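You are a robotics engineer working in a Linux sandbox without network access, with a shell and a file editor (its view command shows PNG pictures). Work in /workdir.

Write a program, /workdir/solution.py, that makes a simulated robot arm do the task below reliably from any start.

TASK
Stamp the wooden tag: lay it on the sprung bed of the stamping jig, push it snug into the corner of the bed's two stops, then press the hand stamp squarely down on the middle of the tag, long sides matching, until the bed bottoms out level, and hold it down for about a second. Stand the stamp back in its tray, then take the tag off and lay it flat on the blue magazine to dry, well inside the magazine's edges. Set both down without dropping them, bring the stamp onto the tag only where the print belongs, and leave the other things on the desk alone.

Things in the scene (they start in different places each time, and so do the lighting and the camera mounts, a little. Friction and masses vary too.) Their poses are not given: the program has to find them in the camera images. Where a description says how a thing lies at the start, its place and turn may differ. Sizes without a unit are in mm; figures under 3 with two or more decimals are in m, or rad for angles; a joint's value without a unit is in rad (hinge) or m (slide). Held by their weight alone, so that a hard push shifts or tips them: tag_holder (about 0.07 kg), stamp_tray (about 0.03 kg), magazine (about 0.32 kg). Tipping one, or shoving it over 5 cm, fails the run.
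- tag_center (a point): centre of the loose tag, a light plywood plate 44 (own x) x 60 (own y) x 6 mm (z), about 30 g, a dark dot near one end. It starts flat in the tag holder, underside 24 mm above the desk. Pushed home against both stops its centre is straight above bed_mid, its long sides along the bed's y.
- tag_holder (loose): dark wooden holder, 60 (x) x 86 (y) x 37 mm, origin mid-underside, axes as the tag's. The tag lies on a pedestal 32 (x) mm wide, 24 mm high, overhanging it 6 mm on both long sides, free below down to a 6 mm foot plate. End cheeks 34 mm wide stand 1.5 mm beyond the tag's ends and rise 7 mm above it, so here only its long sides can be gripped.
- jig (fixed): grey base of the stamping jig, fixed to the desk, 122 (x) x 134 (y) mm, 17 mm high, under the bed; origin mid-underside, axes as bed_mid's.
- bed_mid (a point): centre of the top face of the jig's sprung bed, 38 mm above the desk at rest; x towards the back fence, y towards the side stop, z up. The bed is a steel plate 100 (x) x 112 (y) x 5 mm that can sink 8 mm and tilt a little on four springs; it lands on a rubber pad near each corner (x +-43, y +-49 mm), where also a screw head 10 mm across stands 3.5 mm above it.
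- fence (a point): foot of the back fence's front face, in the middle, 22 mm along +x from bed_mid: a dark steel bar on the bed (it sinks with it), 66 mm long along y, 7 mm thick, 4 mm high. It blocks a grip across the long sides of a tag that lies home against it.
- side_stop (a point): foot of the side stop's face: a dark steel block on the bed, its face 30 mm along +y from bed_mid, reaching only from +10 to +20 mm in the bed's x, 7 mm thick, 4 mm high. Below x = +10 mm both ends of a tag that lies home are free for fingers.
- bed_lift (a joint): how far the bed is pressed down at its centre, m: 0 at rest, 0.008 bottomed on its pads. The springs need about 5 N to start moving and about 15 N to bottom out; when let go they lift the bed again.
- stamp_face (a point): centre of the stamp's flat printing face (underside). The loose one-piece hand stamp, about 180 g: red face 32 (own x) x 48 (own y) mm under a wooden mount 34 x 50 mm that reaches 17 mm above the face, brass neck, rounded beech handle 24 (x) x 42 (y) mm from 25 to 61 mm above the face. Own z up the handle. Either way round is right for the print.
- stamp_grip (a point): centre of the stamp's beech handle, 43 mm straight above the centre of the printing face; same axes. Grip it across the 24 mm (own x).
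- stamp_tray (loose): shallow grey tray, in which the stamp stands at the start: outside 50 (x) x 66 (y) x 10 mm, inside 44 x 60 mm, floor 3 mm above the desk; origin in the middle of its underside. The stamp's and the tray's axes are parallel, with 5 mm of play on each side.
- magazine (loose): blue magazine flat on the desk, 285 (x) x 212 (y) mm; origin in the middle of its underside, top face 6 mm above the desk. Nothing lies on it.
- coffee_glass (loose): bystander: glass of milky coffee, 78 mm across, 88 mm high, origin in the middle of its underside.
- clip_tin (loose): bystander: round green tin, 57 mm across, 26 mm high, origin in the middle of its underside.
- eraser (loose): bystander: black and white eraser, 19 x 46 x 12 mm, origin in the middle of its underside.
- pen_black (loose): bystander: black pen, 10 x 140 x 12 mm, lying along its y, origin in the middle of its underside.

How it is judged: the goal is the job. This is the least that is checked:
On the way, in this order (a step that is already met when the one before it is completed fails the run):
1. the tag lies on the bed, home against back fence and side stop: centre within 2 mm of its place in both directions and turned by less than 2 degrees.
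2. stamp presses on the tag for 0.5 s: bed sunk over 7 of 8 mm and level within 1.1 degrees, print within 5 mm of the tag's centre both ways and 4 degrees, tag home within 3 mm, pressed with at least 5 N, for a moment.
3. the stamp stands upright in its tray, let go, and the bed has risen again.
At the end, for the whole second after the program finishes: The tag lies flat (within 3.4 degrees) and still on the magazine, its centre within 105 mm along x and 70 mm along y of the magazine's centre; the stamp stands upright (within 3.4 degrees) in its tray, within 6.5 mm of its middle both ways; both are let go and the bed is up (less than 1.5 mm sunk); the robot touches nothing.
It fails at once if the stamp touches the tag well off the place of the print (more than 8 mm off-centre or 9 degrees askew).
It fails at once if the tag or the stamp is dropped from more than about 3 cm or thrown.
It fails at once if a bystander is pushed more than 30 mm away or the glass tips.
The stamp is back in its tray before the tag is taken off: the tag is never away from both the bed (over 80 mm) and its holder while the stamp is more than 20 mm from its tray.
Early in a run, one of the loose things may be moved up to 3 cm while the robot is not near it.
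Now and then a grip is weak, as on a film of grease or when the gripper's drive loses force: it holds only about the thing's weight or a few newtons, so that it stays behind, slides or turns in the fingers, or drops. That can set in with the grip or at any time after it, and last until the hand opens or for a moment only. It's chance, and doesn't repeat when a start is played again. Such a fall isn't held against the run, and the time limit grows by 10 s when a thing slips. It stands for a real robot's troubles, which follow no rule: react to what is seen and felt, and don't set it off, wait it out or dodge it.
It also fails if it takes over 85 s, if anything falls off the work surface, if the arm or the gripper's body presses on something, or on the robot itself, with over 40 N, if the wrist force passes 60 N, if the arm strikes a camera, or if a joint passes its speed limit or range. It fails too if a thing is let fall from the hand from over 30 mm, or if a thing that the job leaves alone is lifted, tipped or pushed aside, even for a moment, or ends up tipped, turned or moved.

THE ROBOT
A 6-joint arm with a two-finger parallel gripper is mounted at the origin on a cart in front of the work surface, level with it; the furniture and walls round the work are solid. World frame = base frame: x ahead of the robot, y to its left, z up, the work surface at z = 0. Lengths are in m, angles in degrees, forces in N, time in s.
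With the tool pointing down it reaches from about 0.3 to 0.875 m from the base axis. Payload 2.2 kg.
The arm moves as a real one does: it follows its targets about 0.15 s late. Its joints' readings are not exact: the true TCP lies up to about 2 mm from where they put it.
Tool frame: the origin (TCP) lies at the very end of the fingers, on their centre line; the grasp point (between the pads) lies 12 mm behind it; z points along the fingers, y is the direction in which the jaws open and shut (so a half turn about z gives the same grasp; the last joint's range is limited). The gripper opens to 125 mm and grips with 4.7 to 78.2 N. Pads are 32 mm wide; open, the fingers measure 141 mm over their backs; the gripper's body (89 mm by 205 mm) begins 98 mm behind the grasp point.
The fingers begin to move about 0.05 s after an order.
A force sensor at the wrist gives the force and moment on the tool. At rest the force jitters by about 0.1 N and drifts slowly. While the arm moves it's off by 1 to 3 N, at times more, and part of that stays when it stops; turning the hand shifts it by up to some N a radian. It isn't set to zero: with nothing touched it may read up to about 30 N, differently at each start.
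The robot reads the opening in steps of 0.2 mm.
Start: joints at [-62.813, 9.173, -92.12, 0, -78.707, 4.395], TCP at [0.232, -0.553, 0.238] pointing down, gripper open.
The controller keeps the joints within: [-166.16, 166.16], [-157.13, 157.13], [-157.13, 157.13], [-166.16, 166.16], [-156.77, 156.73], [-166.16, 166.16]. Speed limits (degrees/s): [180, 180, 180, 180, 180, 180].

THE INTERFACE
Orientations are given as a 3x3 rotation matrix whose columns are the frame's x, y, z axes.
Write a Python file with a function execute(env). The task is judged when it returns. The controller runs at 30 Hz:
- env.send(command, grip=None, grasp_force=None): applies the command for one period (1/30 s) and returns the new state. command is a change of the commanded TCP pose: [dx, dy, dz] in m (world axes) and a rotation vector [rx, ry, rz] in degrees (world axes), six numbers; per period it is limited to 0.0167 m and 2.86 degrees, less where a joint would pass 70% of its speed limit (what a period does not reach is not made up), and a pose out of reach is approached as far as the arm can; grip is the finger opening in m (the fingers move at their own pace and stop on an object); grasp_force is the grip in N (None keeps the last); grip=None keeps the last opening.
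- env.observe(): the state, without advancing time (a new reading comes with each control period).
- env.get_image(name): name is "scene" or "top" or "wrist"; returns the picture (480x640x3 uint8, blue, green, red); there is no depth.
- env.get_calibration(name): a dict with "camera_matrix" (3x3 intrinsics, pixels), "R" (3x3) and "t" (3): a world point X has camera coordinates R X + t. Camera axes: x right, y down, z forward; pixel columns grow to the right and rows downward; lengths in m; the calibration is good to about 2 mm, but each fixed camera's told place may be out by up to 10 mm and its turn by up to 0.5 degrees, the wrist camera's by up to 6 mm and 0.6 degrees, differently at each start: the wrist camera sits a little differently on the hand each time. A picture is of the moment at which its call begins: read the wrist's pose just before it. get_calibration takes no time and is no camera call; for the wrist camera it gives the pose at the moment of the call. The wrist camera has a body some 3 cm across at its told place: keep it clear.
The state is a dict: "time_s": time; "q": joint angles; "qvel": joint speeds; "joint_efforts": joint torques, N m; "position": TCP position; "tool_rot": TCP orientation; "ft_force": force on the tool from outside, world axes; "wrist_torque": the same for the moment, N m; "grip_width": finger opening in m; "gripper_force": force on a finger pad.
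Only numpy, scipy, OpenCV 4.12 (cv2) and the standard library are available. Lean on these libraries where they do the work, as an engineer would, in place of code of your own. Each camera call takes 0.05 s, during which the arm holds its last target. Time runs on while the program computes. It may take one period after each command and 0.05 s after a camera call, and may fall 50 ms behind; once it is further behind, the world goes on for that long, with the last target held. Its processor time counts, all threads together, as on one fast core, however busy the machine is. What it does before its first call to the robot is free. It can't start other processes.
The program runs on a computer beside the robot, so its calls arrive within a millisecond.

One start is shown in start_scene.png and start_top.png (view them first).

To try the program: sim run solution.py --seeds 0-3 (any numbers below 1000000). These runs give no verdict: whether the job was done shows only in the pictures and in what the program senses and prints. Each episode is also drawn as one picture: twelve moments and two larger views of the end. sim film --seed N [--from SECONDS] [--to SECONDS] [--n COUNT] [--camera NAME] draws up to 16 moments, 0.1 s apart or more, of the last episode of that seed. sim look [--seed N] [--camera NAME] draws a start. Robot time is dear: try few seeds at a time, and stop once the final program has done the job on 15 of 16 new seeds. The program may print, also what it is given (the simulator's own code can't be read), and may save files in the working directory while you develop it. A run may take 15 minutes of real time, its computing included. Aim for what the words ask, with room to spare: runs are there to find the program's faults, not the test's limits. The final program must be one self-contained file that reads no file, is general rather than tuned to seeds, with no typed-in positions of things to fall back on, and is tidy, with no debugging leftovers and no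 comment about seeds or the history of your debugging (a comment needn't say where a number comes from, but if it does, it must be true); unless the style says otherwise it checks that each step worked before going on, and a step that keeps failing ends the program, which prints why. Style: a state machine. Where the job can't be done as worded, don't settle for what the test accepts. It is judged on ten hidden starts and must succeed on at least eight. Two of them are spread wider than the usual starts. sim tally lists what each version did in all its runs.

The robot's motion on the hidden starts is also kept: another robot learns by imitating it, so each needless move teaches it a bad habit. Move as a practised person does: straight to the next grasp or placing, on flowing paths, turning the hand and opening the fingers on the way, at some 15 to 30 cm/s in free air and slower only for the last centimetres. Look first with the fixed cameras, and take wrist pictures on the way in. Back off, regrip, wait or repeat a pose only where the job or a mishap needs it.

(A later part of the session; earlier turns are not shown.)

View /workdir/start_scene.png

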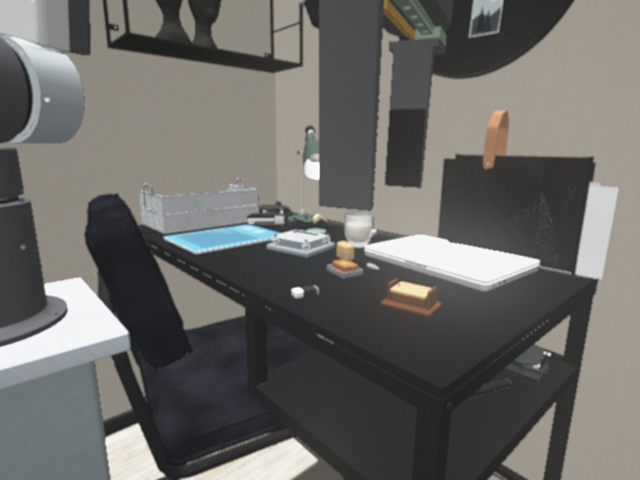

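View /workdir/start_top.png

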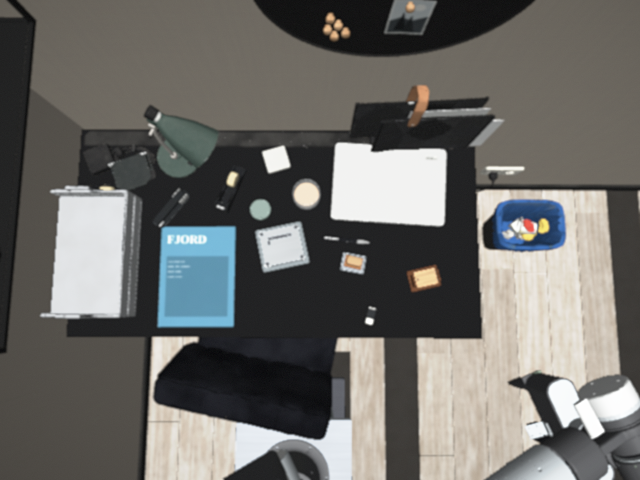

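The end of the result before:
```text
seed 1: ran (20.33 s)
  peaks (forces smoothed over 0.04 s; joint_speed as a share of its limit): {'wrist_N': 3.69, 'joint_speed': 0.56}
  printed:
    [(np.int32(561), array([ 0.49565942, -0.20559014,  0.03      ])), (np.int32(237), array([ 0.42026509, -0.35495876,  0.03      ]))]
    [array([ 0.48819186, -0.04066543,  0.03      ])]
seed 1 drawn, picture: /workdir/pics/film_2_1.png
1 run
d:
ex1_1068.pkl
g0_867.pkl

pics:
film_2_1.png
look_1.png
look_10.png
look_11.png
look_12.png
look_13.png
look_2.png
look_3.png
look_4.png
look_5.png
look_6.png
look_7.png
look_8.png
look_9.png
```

```bash
cd /workdir; cat > v1.py <<'E'
import pickle,glob,cv2,numpy as np
log,shots=pickle.load(open(glob.glob('d/ex1_*')[0],'rb'))
ims=[]
for t,n,s,c,im in shots:
    print(t,n,s['time_s'],s['grip_width'])
    im=im.copy();cv2.putText(im,t,(5,20),0,.7,(0,255,0),2);ims.append(im)
ims=[i for i,s in zip(ims,shots) if s[0]!='start']
while len(ims)%9:ims.append(ims[0]*0)
for k in range(len(ims)//9):
    cv2.imwrite('m%d.png'%k,np.vstack([np.hstack(ims[9*k+i:9*k+i+3]) for i in range(0,9,3)]))
t,n,s,c,im=shots[2];T=s['tool_rot'];print(c['camera_matrix'],T.T@c['R'].T, T.T@(-c['R'].T@c['t']-s['position']))
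np.set_printoptions(precision=2,suppress=True,linewidth=200)
from scipy.spatial.transform import Rotation as Ro
for p,R,s in log[::5]:
    print('%.2f'%s['time_s'],p*1000,(s['position']-p)*1000,Ro.from_matrix(s['tool_rot']@R.T).as_rotvec(degrees=True),s['ft_force'],'%.1f'%(s['grip_width']*1000),s['gripper_force'])
E
python3 v1.py
```

View /workdir/m0.png

View /workdir/m1.png

View /workdir/pics/film_2_1.png

```text
start top 0.0 0.12509499999999998
start scene 0.05 0.12509499999999998
start wrist 0.1 0.12509499999999998
mv wrist 1.4833 0.12509499999999998
mv wrist 2.0333 0.12509499999999998
tag13 wrist 2.9833 0.12509499999999998
tag7 wrist 4.1333 0.075057
st14 wrist 5.7833 0.075057
st9 wrist 6.9333 0.054963
mvj wrist 7.7167 0.12509499999999998
mvj wrist 8.1333 0.12509499999999998
j14 wrist 8.9833 0.12509499999999998
j14 scene 9.0333 0.12509499999999998
j14 top 9.0833 0.12509499999999998
j7 wrist 10.3333 0.043931
mvj wrist 11.0833 0.024034
mvj wrist 11.4667 0.024034
j8_0 wrist 12.2833 0.024034
j8_0 scene 12.3333 0.024034
j11_80 wrist 14.1833 0.000394
j11 scene 14.2333 0.000394
jt1 wrist 16.0833 0.12509499999999998
jt2 wrist 17.5333 0.090029
j20 wrist 18.9833 0.12509499999999998
[[512.02194622   0.         313.71452747]
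 [  0.         512.02194622 233.45793716]
 [  0.           0.           1.        ]] [[ 6.26999413e-04 -9.73786835e-01 -2.27461659e-01]
 [ 9.99999803e-01  6.06435082e-04  1.60294225e-04]
 [-1.81516761e-05 -2.27461715e-01  9.73787024e-01]] [ 0.07345282 -0.00849209 -0.20488609]
0.18 [ 230.69 -547.63  229.39] [ 0.   -0.    0.01] [-0. -0.  0.] [ 1.15 -6.65 -2.99] 125.1 0.0
0.35 [ 230.69 -547.63  229.39] [-0.03  0.02 -0.06] [0. 0. 0.] [ 0.95 -6.74 -2.91] 125.1 0.0
0.52 [ 230.7  -547.61  229.39] [-0.1   0.09 -0.17] [ 0.02  0.01 -0.  ] [ 0.65 -6.51 -3.29] 125.1 0.0
0.68 [ 232.96 -544.7   228.54] [-2.4  -2.75  0.62] [0.03 0.01 0.12] [ 1.08 -6.73 -4.29] 125.1 0.0
0.85 [ 242.86 -531.92  224.83] [ -7.64 -14.75   8.92] [-0.56 -0.17  0.55] [ 0.07 -8.06 -2.85] 125.1 0.0
1.02 [ 262.98 -505.95  217.28] [-15.08 -26.1   14.17] [-0.73 -0.23  1.27] [ 0.33 -8.24 -2.56] 125.1 0.0
1.18 [ 293.   -467.19  206.02] [-23.   -36.77  17.6 ] [-0.73 -0.2   1.96] [-1.38 -7.99 -4.08] 125.1 0.0
1.35 [ 330.44 -418.86  191.97] [-28.88 -44.94  20.39] [-0.75 -0.16  2.52] [-0.05 -7.56 -2.47] 125.1 0.0
1.57 [ 371.45 -365.93  176.59] [-20.   -33.44  17.6 ] [-0.69 -0.18  2.26] [ 2.84 -2.91 -4.88] 125.1 0.0
1.73 [ 411.55 -314.17  161.55] [-29.47 -46.38  21.45] [-0.83 -0.09  2.67] [ 0.08 -6.49 -4.29] 125.1 0.0
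1.90 [ 446.42 -269.15  148.47] [-26.56 -42.49  21.02] [-0.81 -0.11  2.55] [ 0.58 -6.12 -1.52] 125.1 0.0
2.12 [ 472.68 -235.25  138.62] [-12.4  -22.18  14.74] [-0.77 -0.05  1.6 ] [ 1.43 -4.3  -4.27] 125.1 0.0
2.28 [ 488.61 -214.69  132.64] [-12.52 -19.85  13.02] [-0.78  0.15  1.24] [ 1.19 -6.36 -2.33] 125.1 0.0
2.45 [ 494.95 -206.5   130.27] [ -5.68 -10.68  10.23] [-0.78  0.17  0.67] [-0.32 -7.44 -3.37] 125.1 0.0
2.62 [ 495.66 -205.59  130.  ] [-0.21 -6.01  9.11] [-0.89  0.11  0.2 ] [-0.06 -7.01 -2.84] 125.1 0.0
2.78 [ 495.66 -205.59  130.  ] [ 1.08 -5.87  9.15] [-0.93  0.08  0.01] [-0.68 -7.31 -3.14] 125.1 0.0
2.95 [ 495.66 -205.59  130.  ] [ 1.38 -5.99  9.16] [-0.94  0.06 -0.03] [-0.82 -7.41 -3.51] 125.1 0.0
3.17 [ 495.66 -205.59  126.95] [ 1.77 -5.7  12.09] [-0.94  0.05  0.01] [-1.05 -7.37 -3.17] 111.9 0.0
3.33 [ 495.66 -205.59  107.93] [ 4.69 -6.55 26.68] [-1.06 -0.27  0.03] [-0.75 -7.64 -2.41] 77.8 0.0
3.50 [ 495.66 -205.59   82.59] [ 2.43 -5.73 29.21] [-0.95  0.01  0.02] [-1.44 -7.29 -3.68] 75.1 0.0
3.67 [ 495.66 -205.59   70.45] [ 0.69 -5.08 17.73] [-0.86  0.23  0.01] [-1.34 -7.17 -5.16] 75.1 0.0
3.83 [ 495.66 -205.59   70.  ] [ 1.24 -5.33  9.91] [-0.9   0.16  0.03] [-0.8  -7.25 -4.13] 75.1 0.0
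4.00 [ 495.66 -205.59   70.  ] [ 2.44 -5.78  9.93] [-0.97 -0.01  0.03] [-0.67 -7.28 -3.41] 75.1 0.0
4.22 [ 495.64 -205.62   70.01] [ 2.04 -5.62  9.52] [-0.96  0.02  0.03] [-0.77 -7.55 -3.37] 75.1 0.0
4.38 [ 492.98 -210.89   72.48] [ 4.63 -0.33  6.95] [-0.95  0.03  0.09] [-0.53 -6.83 -3.31] 75.1 0.0
4.55 [ 482.8  -231.06   81.94] [ 9.92 12.15  0.05] [-0.91  0.14  0.23] [ 1.18 -6.32 -3.12] 75.1 0.0
4.72 [ 465.75 -264.84   97.77] [14.22 22.49 -5.18] [-0.9   0.23  0.16] [ 0.37 -7.66 -3.73] 75.1 0.0
4.88 [ 446.4  -303.18  115.74] [16.66 25.67 -6.52] [-0.96  0.17  0.09] [-0.35 -7.75 -3.38] 75.1 0.0
5.05 [ 430.44 -334.8   130.55] [13.98 19.82 -3.85] [-1.01  0.15 -0.02] [-2.32 -8.26 -3.39] 75.1 0.0
5.22 [ 421.89 -351.74  138.49] [7.65 7.66 1.69] [-1.04  0.15 -0.12] [-1.08 -7.8  -3.44] 75.1 0.0
5.38 [ 420.27 -354.96  140.  ] [ 2.96 -2.89  7.86] [-1.03  0.03 -0.09] [-1.32 -8.6  -3.39] 75.1 0.0
5.55 [ 420.27 -354.96  140.  ] [ 1.87 -4.59  8.72] [-0.93  0.07  0.04] [-0.62 -7.51 -3.37] 75.1 0.0
5.72 [ 420.27 -354.96  140.  ] [ 2.01 -4.72  8.84] [-0.92  0.07  0.09] [-0.77 -7.36 -3.55] 75.1 0.0
5.93 [ 420.27 -354.96  138.84] [ 1.91 -5.16 10.15] [-0.93  0.06  0.06] [-0.67 -7.52 -3.44] 69.0 0.0
6.10 [ 420.27 -354.96  125.75] [ 2.88 -6.13 21.41] [-1.   -0.03  0.04] [-0.69 -7.28 -2.13] 55.4 0.0
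6.27 [ 420.27 -354.96  104.25] [ 2.57 -5.93 26.8 ] [-0.96 -0.01  0.05] [-0.74 -7.3  -2.2 ] 55.0 0.0
6.43 [ 420.27 -354.96   91.16] [ 1.11 -4.88 18.64] [-0.82  0.17  0.02] [-0.09 -6.71 -3.71] 55.0 0.0
6.60 [ 420.27 -354.96   90.  ] [ 1.18 -4.88 10.06] [-0.83  0.15  0.01] [-0.69 -7.23 -4.31] 55.0 0.0
6.77 [ 420.27 -354.96   90.  ] [ 2.33 -5.67  9.83] [-0.94 -0.01  0.01] [-0.57 -7.61 -3.07] 55.0 0.0
6.93 [ 420.27 -354.96   90.  ] [ 2.07 -5.69  9.56] [-0.95  0.02  0.01] [-0.9  -7.29 -3.45] 55.0 0.0
7.15 [ 421.05 -351.33   90.58] [ 1.03 -9.21  8.75] [-0.95  0.04 -0.03] [-0.53 -7.16 -2.98] 76.2 0.0
7.32 [ 425.46 -330.94   93.82] [ -2.89 -23.25   5.24] [-0.93  0.11 -0.19] [-1.5  -9.36 -3.83] 118.6 0.0
7.48 [ 434.52 -289.    100.49] [ -5.6  -40.11   3.4 ] [-0.96  0.03 -0.16] [-0.69 -9.04 -3.05] 124.9 0.0
7.65 [ 447.21 -230.28  109.83] [ -7.87 -53.78   1.72] [-0.98 -0.01 -0.12] [-1.73 -9.75 -3.14] 124.9 0.0
7.87 [ 461.25 -165.34  120.17] [ -6.04 -50.05   3.4 ] [-1.04 -0.16  0.07] [-1.99 -9.99 -3.31] 125.1 0.0
8.03 [ 473.94 -106.63  129.51] [ -7.28 -53.59   2.32] [-1.   -0.09  0.01] [-1.98 -6.29 -3.65] 125.1 0.0
8.25 [483.   -64.68 136.18] [ -3.74 -29.06   4.86] [-0.91 -0.03  0.34] [-1.52 -4.69 -3.59] 125.1 0.0
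8.42 [487.41 -44.29 139.42] [ -2.81 -21.34   5.83] [-0.94  0.03  0.2 ] [-0.18 -7.1  -2.03] 125.1 0.0
8.58 [488.19 -40.67 140.  ] [ 0.79 -8.86  8.91] [-0.94 -0.06  0.18] [-0.28 -6.17 -3.38] 125.1 0.0
8.75 [488.19 -40.67 140.  ] [ 1.24 -6.29  8.92] [-0.95  0.05  0.02] [-0.55 -7.45 -3.4 ] 125.1 0.0
8.92 [488.19 -40.67 140.  ] [ 1.46 -6.3   8.93] [-0.95  0.07 -0.05] [-0.96 -7.38 -3.45] 125.1 0.0
9.23 [488.19 -40.67 138.88] [ 1.72 -5.77 10.18] [-0.95  0.06  0.01] [-0.64 -7.44 -3.18] 119.0 0.0
9.40 [488.19 -40.67 125.31] [ 3.16 -5.63 21.9 ] [-0.95 -0.07  0.03] [-0.73 -7.28 -2.77] 77.0 0.0
9.57 [488.19 -40.67  99.56] [ 2.9  -5.49 30.4 ] [-0.94 -0.04  0.03] [-0.61 -6.81 -2.02] 45.9 0.0
9.73 [488.19 -40.67  77.25] [ 1.15 -5.36 26.2 ] [-0.91  0.18  0.01] [-0.07 -7.7  -3.55] 44.1 0.0
9.90 [488.19 -40.67  70.05] [ 0.54 -5.24 14.33] [-0.9   0.25  0.  ] [-0.87 -7.76 -4.51] 43.9 0.0
10.07 [488.19 -40.67  70.  ] [ 1.81 -5.36  9.94] [-0.92  0.08  0.01] [-0.29 -7.36 -3.57] 43.9 0.0
10.23 [488.19 -40.67  70.  ] [ 2.36 -5.45  9.82] [-0.93 -0.01  0.02] [-0.59 -7.62 -3.02] 43.9 0.0
10.45 [488.19 -40.67  70.01] [ 2.02 -5.48  9.39] [-0.93  0.02 -0.07] [-0.58 -7.37 -3.09] 42.9 0.0
10.62 [488.19 -40.67  70.35] [ 1.83 -5.49  8.87] [-0.94  0.03 -2.49] [-0.03 -7.42 -3.6 ] 24.8 0.0
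10.78 [488.19 -40.67  71.45] [ 1.34 -5.52  7.41] [-0.94  0.   -7.66] [-0.13 -5.98 -3.99] 24.0 0.0
10.95 [488.19 -40.67  73.26] [ 1.35 -5.52  6.79] [ -0.92  -0.21 -13.21] [ 1.14 -6.08 -2.14] 24.0 0.0
11.17 [488.19 -40.67  75.45] [ 1.7  -5.35  7.23] [ -0.85  -0.52 -15.62] [ 1.36 -6.29 -3.39] 24.0 0.0
11.33 [488.19 -40.67  77.54] [ 2.07 -4.9   6.73] [ -0.66  -0.75 -22.94] [ 1.87 -3.83 -3.46] 24.0 0.0
11.55 [488.19 -40.67  79.09] [ 2.67 -4.88  7.68] [ -0.43  -0.96 -19.86] [ 2.29 -4.77 -2.51] 24.0 0.0
11.72 [488.19 -40.67  79.86] [ 2.57 -4.89  7.83] [ -0.31  -0.99 -17.91] [ 2.89 -4.55 -3.13] 24.0 0.0
11.88 [488.19 -40.67  80.  ] [ 2.45 -4.95  8.2 ] [ -0.26  -0.99 -13.9 ] [ 2.34 -2.69 -2.92] 24.0 0.0
12.05 [488.19 -40.67  80.  ] [ 1.91 -4.96  8.42] [ -0.21  -0.93 -12.58] [ 2.92 -3.01 -3.53] 24.0 0.0
12.22 [488.19 -40.67  80.  ] [ 1.72 -5.34  8.73] [ -0.19  -0.92 -12.45] [ 2.99 -2.87 -3.29] 24.0 0.0
12.48 [488.19 -40.67  80.1 ] [ 1.58 -5.58  8.78] [ -0.17  -0.91 -12.72] [ 2.62 -2.93 -3.24] 17.9 0.0
12.65 [488.19 -40.67  81.53] [ 1.32 -5.57  7.56] [ -0.13  -0.89 -15.47] [ 2.93 -2.63 -2.91] 0.6 0.0
12.82 [488.19 -40.67  85.28] [ 0.4  -5.5   5.06] [ -0.02  -0.82 -20.28] [ 2.97 -2.29 -3.51] 0.4 0.0
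12.98 [488.19 -40.67  91.04] [ 0.4  -5.51  3.38] [  0.19  -0.79 -24.86] [ 2.98 -2.74 -2.8 ] 0.4 0.0
13.15 [488.19 -40.67  97.66] [ 0.42 -5.55  2.65] [  0.42  -0.71 -28.85] [ 1.79  0.7  -2.57] 0.4 0.0
13.32 [488.19 -40.67 103.7 ] [ 0.55 -5.59  3.17] [  0.63  -0.58 -30.72] [ 2.39  1.55 -3.75] 0.4 0.0
13.48 [488.19 -40.67 107.92] [ 0.67 -5.6   4.69] [  0.76  -0.43 -28.24] [-0.65 -0.07 -3.27] 0.4 0.0
13.65 [488.19 -40.67 109.78] [ 0.73 -5.62  6.61] [  0.82  -0.33 -23.47] [ 0.4   1.19 -3.77] 0.4 0.0
13.82 [488.19 -40.67 110.  ] [ 0.66 -5.56  7.9 ] [  0.85  -0.29 -19.84] [-0.13  0.85 -3.93] 0.4 0.0
13.98 [488.19 -40.67 110.  ] [ 1.16 -5.54  8.57] [  0.86  -0.32 -18.93] [-0.73  1.62 -3.18] 0.4 0.0
14.15 [488.19 -40.67 110.  ] [ 1.54 -5.53  8.92] [  0.86  -0.35 -18.81] [-0.53  1.43 -3.41] 0.4 0.0
14.42 [488.19 -40.67 109.93] [ 1.71 -5.52  9.18] [  0.93  -0.47 -18.21] [-0.94  1.44 -3.69] 13.6 0.0
14.58 [488.19 -40.67 109.31] [ 1.94 -6.07 10.32] [  1.25  -1.26 -15.08] [-1.    1.62 -3.48] 57.5 0.0
14.75 [488.19 -40.67 107.9 ] [ 1.75 -6.33 10.94] [  1.35  -2.44 -10.21] [ 0.24  0.99 -3.93] 103.4 0.0
14.92 [488.19 -40.67 105.89] [ 1.89 -6.03 11.33] [ 0.97 -3.62 -5.66] [ 0.92  1.13 -3.55] 124.3 0.0
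15.08 [488.19 -40.67 103.68] [ 2.11 -5.77 11.23] [ 0.27 -4.49 -1.59] [ 2.21 -0.12 -3.2 ] 124.9 0.0
15.25 [488.19 -40.67 101.76] [ 2.23 -5.9  10.73] [-0.78 -4.61 -0.1 ] [ 2.31 -0.85 -4.49] 125.1 0.0
15.42 [488.19 -40.67 100.51] [ 2.67 -5.42  9.87] [-2.15 -3.85 -2.9 ] [ 4.05 -2.28 -3.36] 125.1 0.0
15.58 [488.19 -40.67 100.03] [ 2.74 -5.59  8.89] [-3.27 -2.86 -7.59] [ 3.09 -2.93 -5.05] 125.1 0.0
15.75 [488.19 -40.67 100.  ] [ 2.53 -5.61  8.62] [ -3.81  -2.3  -10.57] [ 3.43 -2.3  -5.24] 125.1 0.0
15.92 [488.19 -40.67 100.  ] [ 2.07 -5.45  9.04] [ -3.92  -2.19 -11.18] [ 3.54 -2.58 -4.57] 125.1 0.0
16.08 [488.19 -40.67 100.  ] [ 1.84 -5.45  9.09] [ -3.93  -2.16 -11.28] [ 3.37 -2.9  -4.65] 125.1 0.0
16.30 [488.19 -40.67 100.  ] [ 1.75 -5.34  9.04] [ -4.35  -1.56 -11.3 ] [ 3.45 -2.41 -4.63] 103.8 0.0
16.47 [488.19 -40.67 100.  ] [ 2.76 -4.89  9.28] [ -5.53   0.35 -11.17] [ 3.93 -2.3  -5.04] 90.4 0.0
16.63 [488.19 -40.67 100.  ] [ 1.85 -5.    9.32] [ -6.14   2.54 -11.27] [ 3.64 -2.65 -4.36] 90.0 0.0
16.80 [488.19 -40.67 100.  ] [ 1.46 -5.53 10.04] [ -5.34   3.54 -11.49] [ 3.13 -3.17 -3.83] 90.0 0.0
16.97 [488.19 -40.67 100.  ] [ 0.96 -6.39 10.41] [ -3.42   2.94 -11.84] [ 2.34 -4.45 -2.49] 90.0 0.0
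17.13 [488.19 -40.67 100.  ] [ 0.92 -7.   10.41] [ -1.58   1.58 -12.14] [ 2.03 -3.83 -3.39] 90.0 0.0
17.30 [488.19 -40.67 100.  ] [ 1.71 -6.04  9.68] [ -0.98   1.09 -12.11] [ 2.67 -3.74 -3.61] 90.0 0.0
17.47 [488.19 -40.67 100.  ] [ 2.   -5.42  9.5 ] [ -0.9    1.01 -12.05] [ 2.79 -3.79 -3.4 ] 90.0 0.0
17.68 [488.36 -40.15 100.86] [ 1.74 -5.8   8.46] [ -0.76   0.97 -11.79] [ 2.5 -3.7 -3.4] 95.9 0.0
17.85 [490.63 -33.35 112.19] [ -1.04 -12.1   -1.42] [ 0.48  0.66 -9.69] [ 2.97 -4.52 -4.17] 123.3 0.0
18.02 [495.72 -18.08 137.65] [ -2.63 -19.73 -12.81] [ 1.96 -0.32 -6.55] [ 2.56 -4.56 -4.16] 124.9 0.0
18.18 [501.84   0.29 168.26] [ -5.47 -21.47 -18.3 ] [ 2.46 -0.98 -4.98] [ 2.45 -4.04 -3.26] 124.9 0.0
18.35 [506.46  14.13 191.33] [ -3.1  -16.8  -11.59] [ 1.45 -1.56 -6.21] [ 3.09 -3.65 -2.35] 125.1 0.0
18.52 [508.14  19.17 199.73] [ 0.21 -8.73  0.92] [-0.35 -1.68 -9.38] [ 2.35 -3.66 -1.29] 125.1 0.0
18.68 [508.19  19.33 200.  ] [ 1.05 -5.1   7.11] [ -1.44  -1.48 -11.48] [ 2.47 -5.03 -2.81] 125.1 0.0
18.85 [508.19  19.33 200.  ] [ 1.02 -5.92  8.1 ] [ -1.74  -1.38 -11.96] [ 2.55 -4.81 -3.16] 125.1 0.0
```

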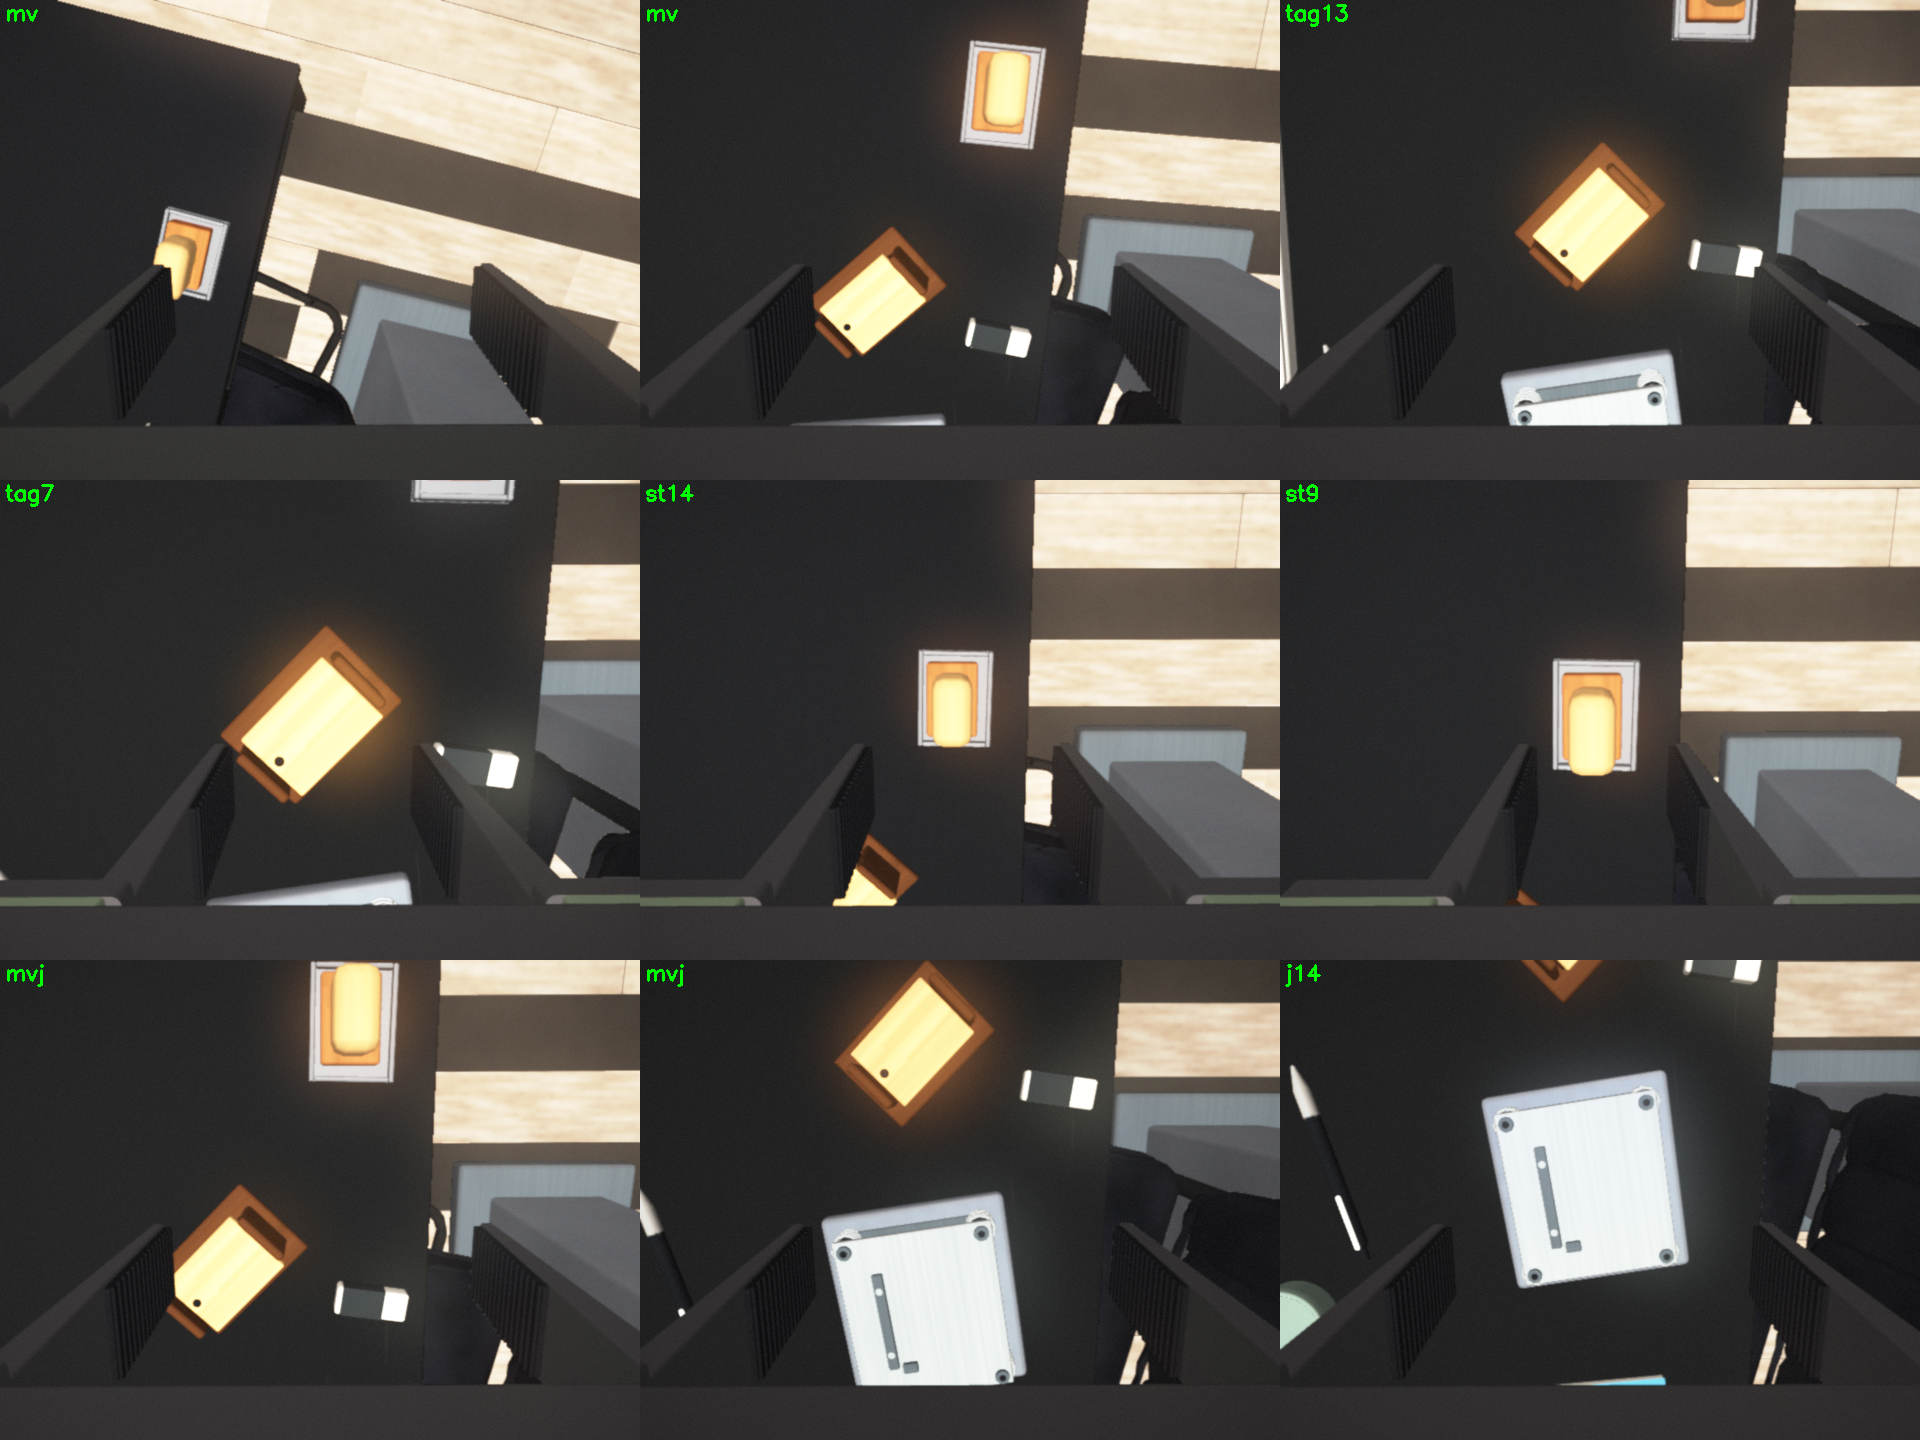

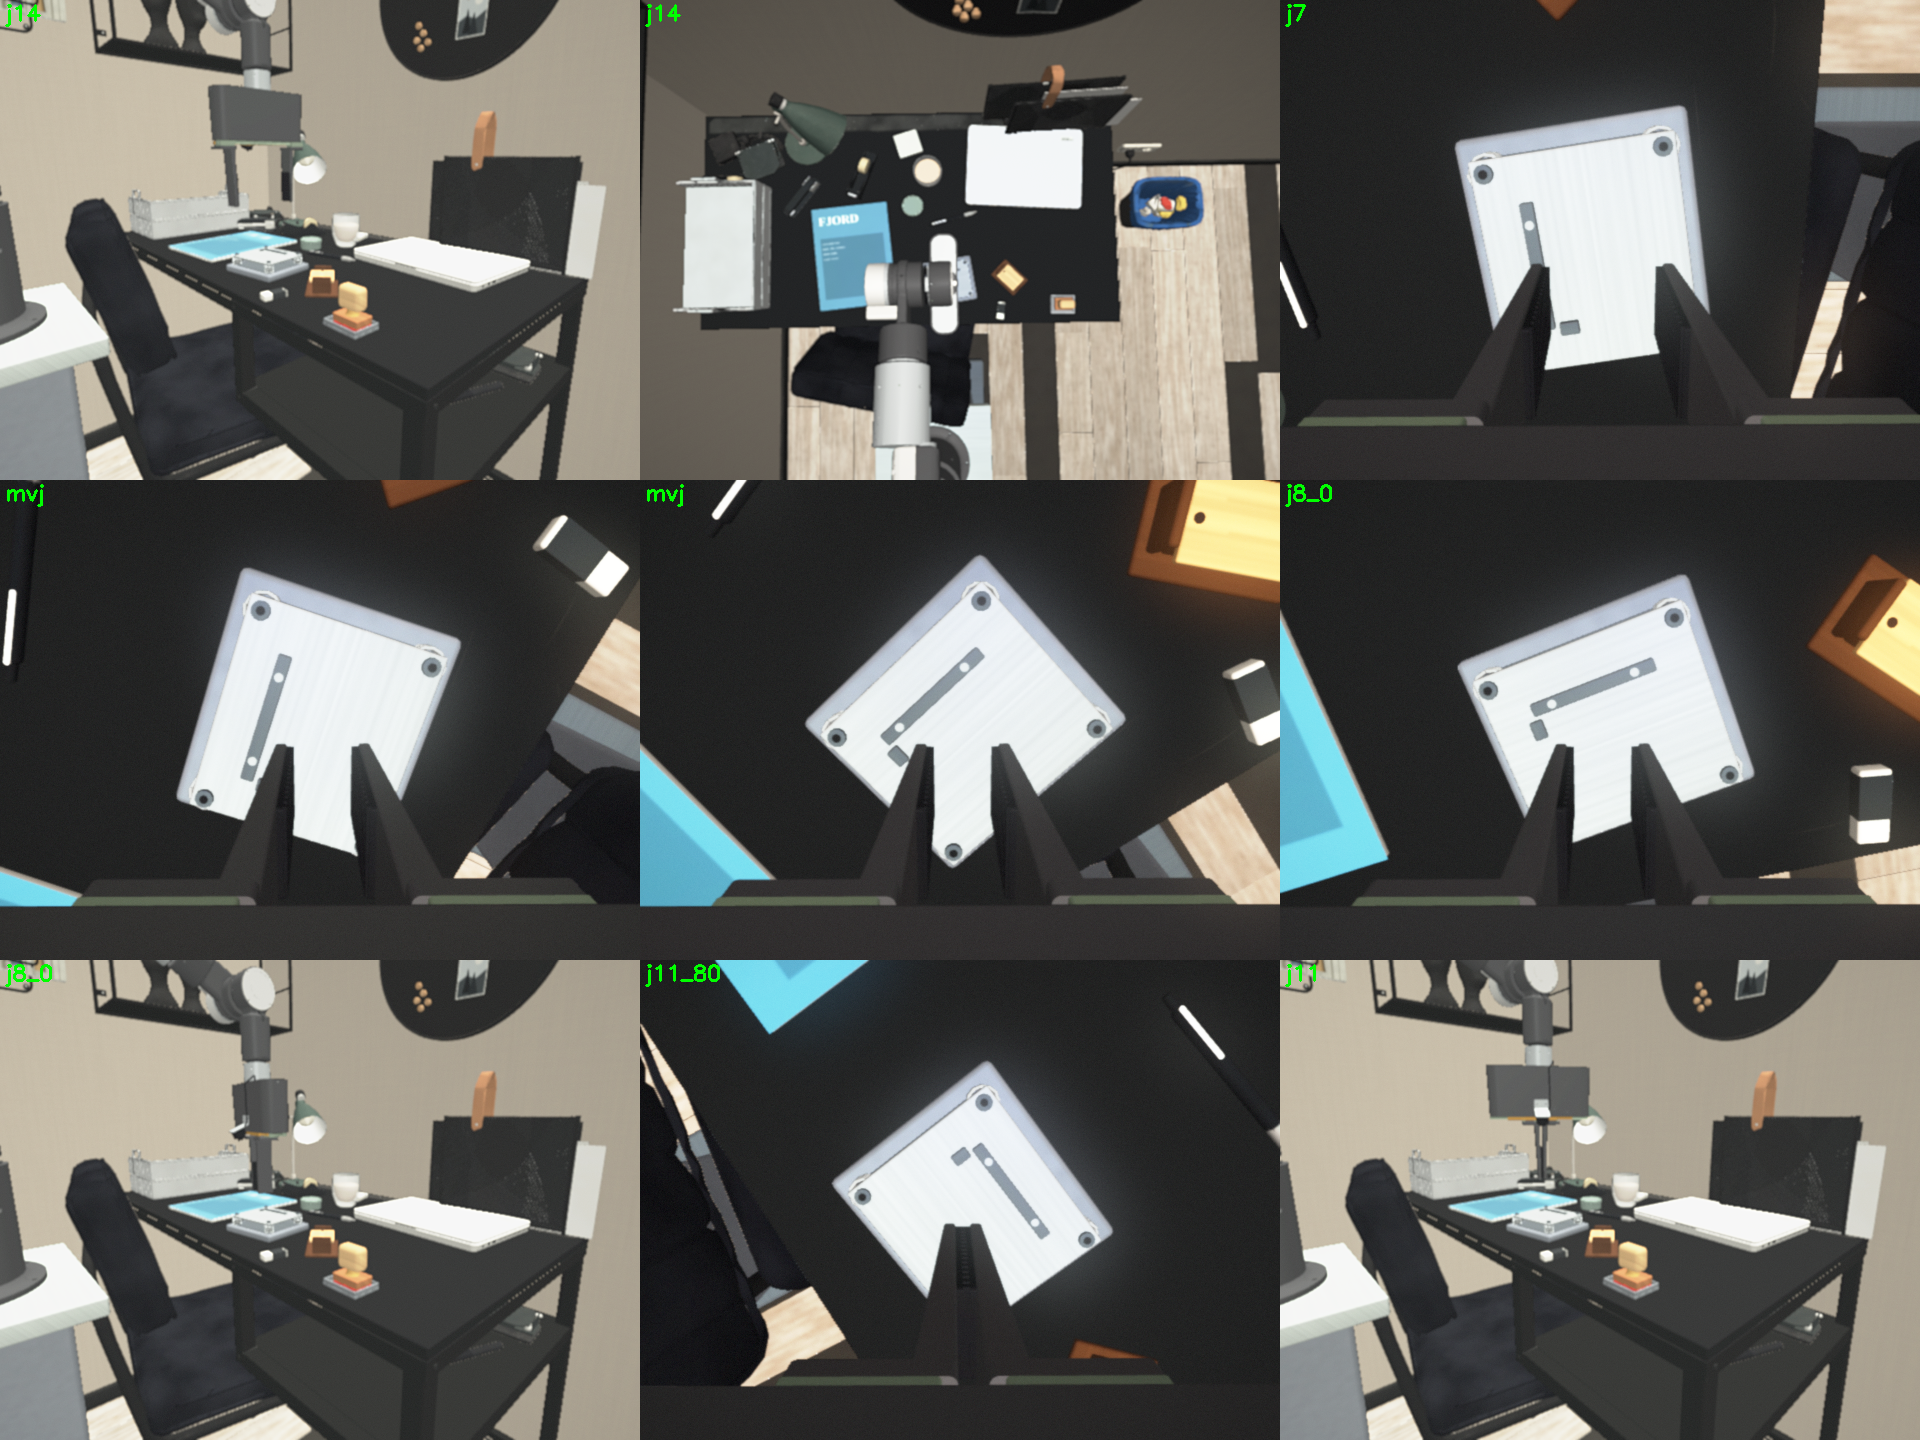

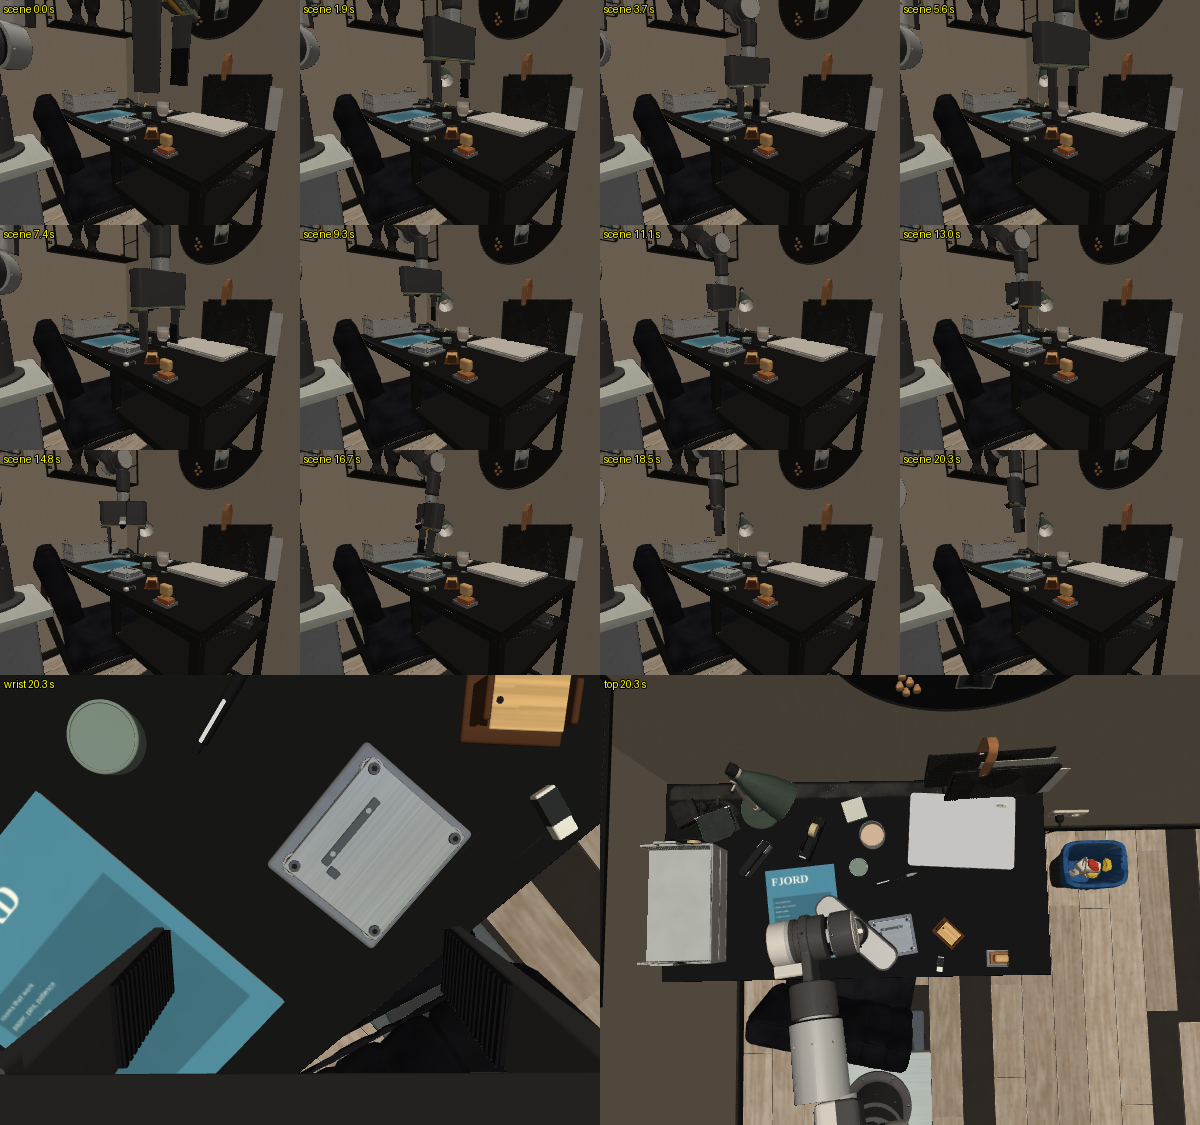

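```bash
cd /workdir; cat > v2.py <<'E'
import pickle,glob,cv2,numpy as np
log,shots=pickle.load(open(glob.glob('d/ex1_*')[0],'rb'))
def z(i,x,y,w=160,h=160,g=1): 
    im=shots[i][4][y:y+h,x:x+w]; im=(255*(im/255.)**g).astype(np.uint8)
    return cv2.resize(im,(640,640),interpolation=cv2.INTER_NEAREST)
cv2.imwrite('m.png',np.vstack([np.hstack([z(6,210,130,213,213),z(8,230,160),z(10,250,190,213,213)]),np.hstack([z(2,80,240,213,213,.5),z(2,430,240,213,213,.5),z(14,200,230,213,213,.5)])]))
E
python3 v2.py
cat > cal.py <<'E'
import pickle,glob,cv2,numpy as np
from scipy.optimize import least_squares
from scipy.spatial.transform import Rotation as Ro
np.set_printoptions(precision=2,suppress=True,linewidth=200)
log,shots=pickle.load(open(glob.glob('d/ex1_*')[0],'rb'))
W=[s for s in shots if s[1]=='wrist']
S=np.array([[43,49,3.5],[43,-49,3.5],[-43,49,3.5],[-43,-49,3.5]])/1000
def proj(X,s,c,e,k=(0,0,0,0)):
    T=s['tool_rot'];Rc=T.T@c['R'].T;pc=T.T@(-c['R'].T@c['t']-s['position'])
    Rc=Ro.from_rotvec(e[3:],degrees=True).as_matrix()@Rc;pc=pc+e[:3]/1000
    Y=((X-s['position'])@T-pc)@Rc;u=Y[:,:2]/Y[:,2:];K=c['camera_matrix']
    u=u*(1+k[1]*(u**2).sum(1,keepdims=True))
    return u*K[0,0]*(1+k[0]/100)+K[:2,2]+k[2:4]
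def jig(j): return S@Ro.from_euler('z',j[3],degrees=True).as_matrix().T+j[:3]/1000
obs=[]
j0=np.array([490,-45,38,9.])
for t,n,s,c,im in W:
    g=cv2.cvtColor(im,cv2.COLOR_BGR2GRAY)
    m=(g<190).astype(np.uint8);N,l,st,ce=cv2.connectedComponentsWithStats(m)
    P=proj(jig(j0),s,c,np.zeros(6))
    for i in range(1,N):
        if 90<st[i,4]<500 and .75<st[i,2]/st[i,3]<1.3:
            d=np.linalg.norm(P-ce[i],axis=1)
            if d.min()<30:
                # inner socket
                x,y=ce[i].round().astype(int);r=5;p=g[y-r:y+r+1,x-r:x+r+1].astype(float);w=np.clip(np.median(p)-10-p,0,None)
                yy,xx=np.mgrid[y-r:y+r+1,x-r:x+r+1];q=np.array([(w*xx).sum(),(w*yy).sum()])/w.sum()
                obs.append((t,s,c,d.argmin(),q,ce[i]))
print(len(obs))
if __name__=='__main__':
  for free in ([],[0],[0,1],[0,1,2,3]):
    def f(x):
        k=np.zeros(4);k[free]=x[10:]
        return np.concatenate([proj(jig(x[6:10]),s,c,x[:6],k)[i]-q for t,s,c,i,q,_ in obs])
    r=least_squares(f,np.r_[np.zeros(6),j0,np.zeros(len(free))],loss='soft_l1');print(r.x,np.std(r.fun))
    if len(free) in(0,4):
        for o,e in zip(obs,r.fun.reshape(-1,2)):print(o[0],o[3],e,end='; ')
        print()
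E
python3 cal.py
```

View /workdir/m.png

```text
24
[  2.72   4.59   1.9   -0.16  -0.06   0.13 496.23 -53.1   38.92   8.74] 0.34129309555095627
tag13 3 [-0.16  1.24]; mvj 3 [-0.03  0.43]; mvj 1 [-0.4  0.4]; j14 3 [0.16 0.07]; j14 1 [ 0.04 -0.01]; j14 2 [ 0.22 -0.51]; j14 0 [-0.16 -0.52]; j7 3 [0.34 0.05]; j7 1 [-0.01 -0.05]; mvj 1 [0.06 0.08]; mvj 3 [0.27 0.24]; mvj 1 [-0.08  0.24]; mvj 0 [ 0.35 -0.32]; j8_0 1 [-0.08  0.19]; j8_0 0 [ 0.42 -0.17]; j11_80 0 [0.05 0.27]; j11_80 2 [-0.31  0.38]; jt1 1 [-0.65 -0.08]; jt1 0 [ 0.02 -0.27]; jt2 1 [-0.47 -0.55]; j20 1 [-0.15 -0.03]; j20 3 [-0.17  0.04]; j20 0 [ 0.27 -0.52]; j20 2 [ 0.39 -0.45]; 
[  2.43   4.77   3.76  -0.12  -0.09   0.13 496.24 -53.1   39.05   8.73  -0.71] 0.32904758403217355
[  2.47   4.79   3.67  -0.12  -0.09   0.13 496.24 -53.1   39.03   8.73  -0.64  -0.01] 0.32816520714137676
[  2.4    4.72   1.78  -0.18  -0.93   0.16 496.22 -53.09  39.16   8.68  -0.14  -0.01   0.31   8.45] 0.28954692124910764
tag13 3 [-0.36  0.41]; mvj 3 [0.02 0.6 ]; mvj 1 [0.02 0.45]; j14 3 [0.26 0.13]; j14 1 [-0.05  0.1 ]; j14 2 [-0.02 -0.42]; j14 0 [ 0.01 -0.56]; j7 3 [ 0.43 -0.01]; j7 1 [-0.13 -0.05]; mvj 1 [-0.09 -0.08]; mvj 3 [0.25 0.35]; mvj 1 [-0.06  0.05]; mvj 0 [ 0.46 -0.27]; j8_0 1 [-0.    0.12]; j8_0 0 [ 0.36 -0.09]; j11_80 0 [0.05 0.21]; j11_80 2 [-0.3   0.48]; jt1 1 [-0.53 -0.16]; jt1 0 [-0.11 -0.11]; jt2 1 [-0.47 -0.6 ]; j20 1 [ 0.05 -0.21]; j20 3 [-0.2   0.28]; j20 0 [ 0.22 -0.33]; j20 2 [ 0.16 -0.27];
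```

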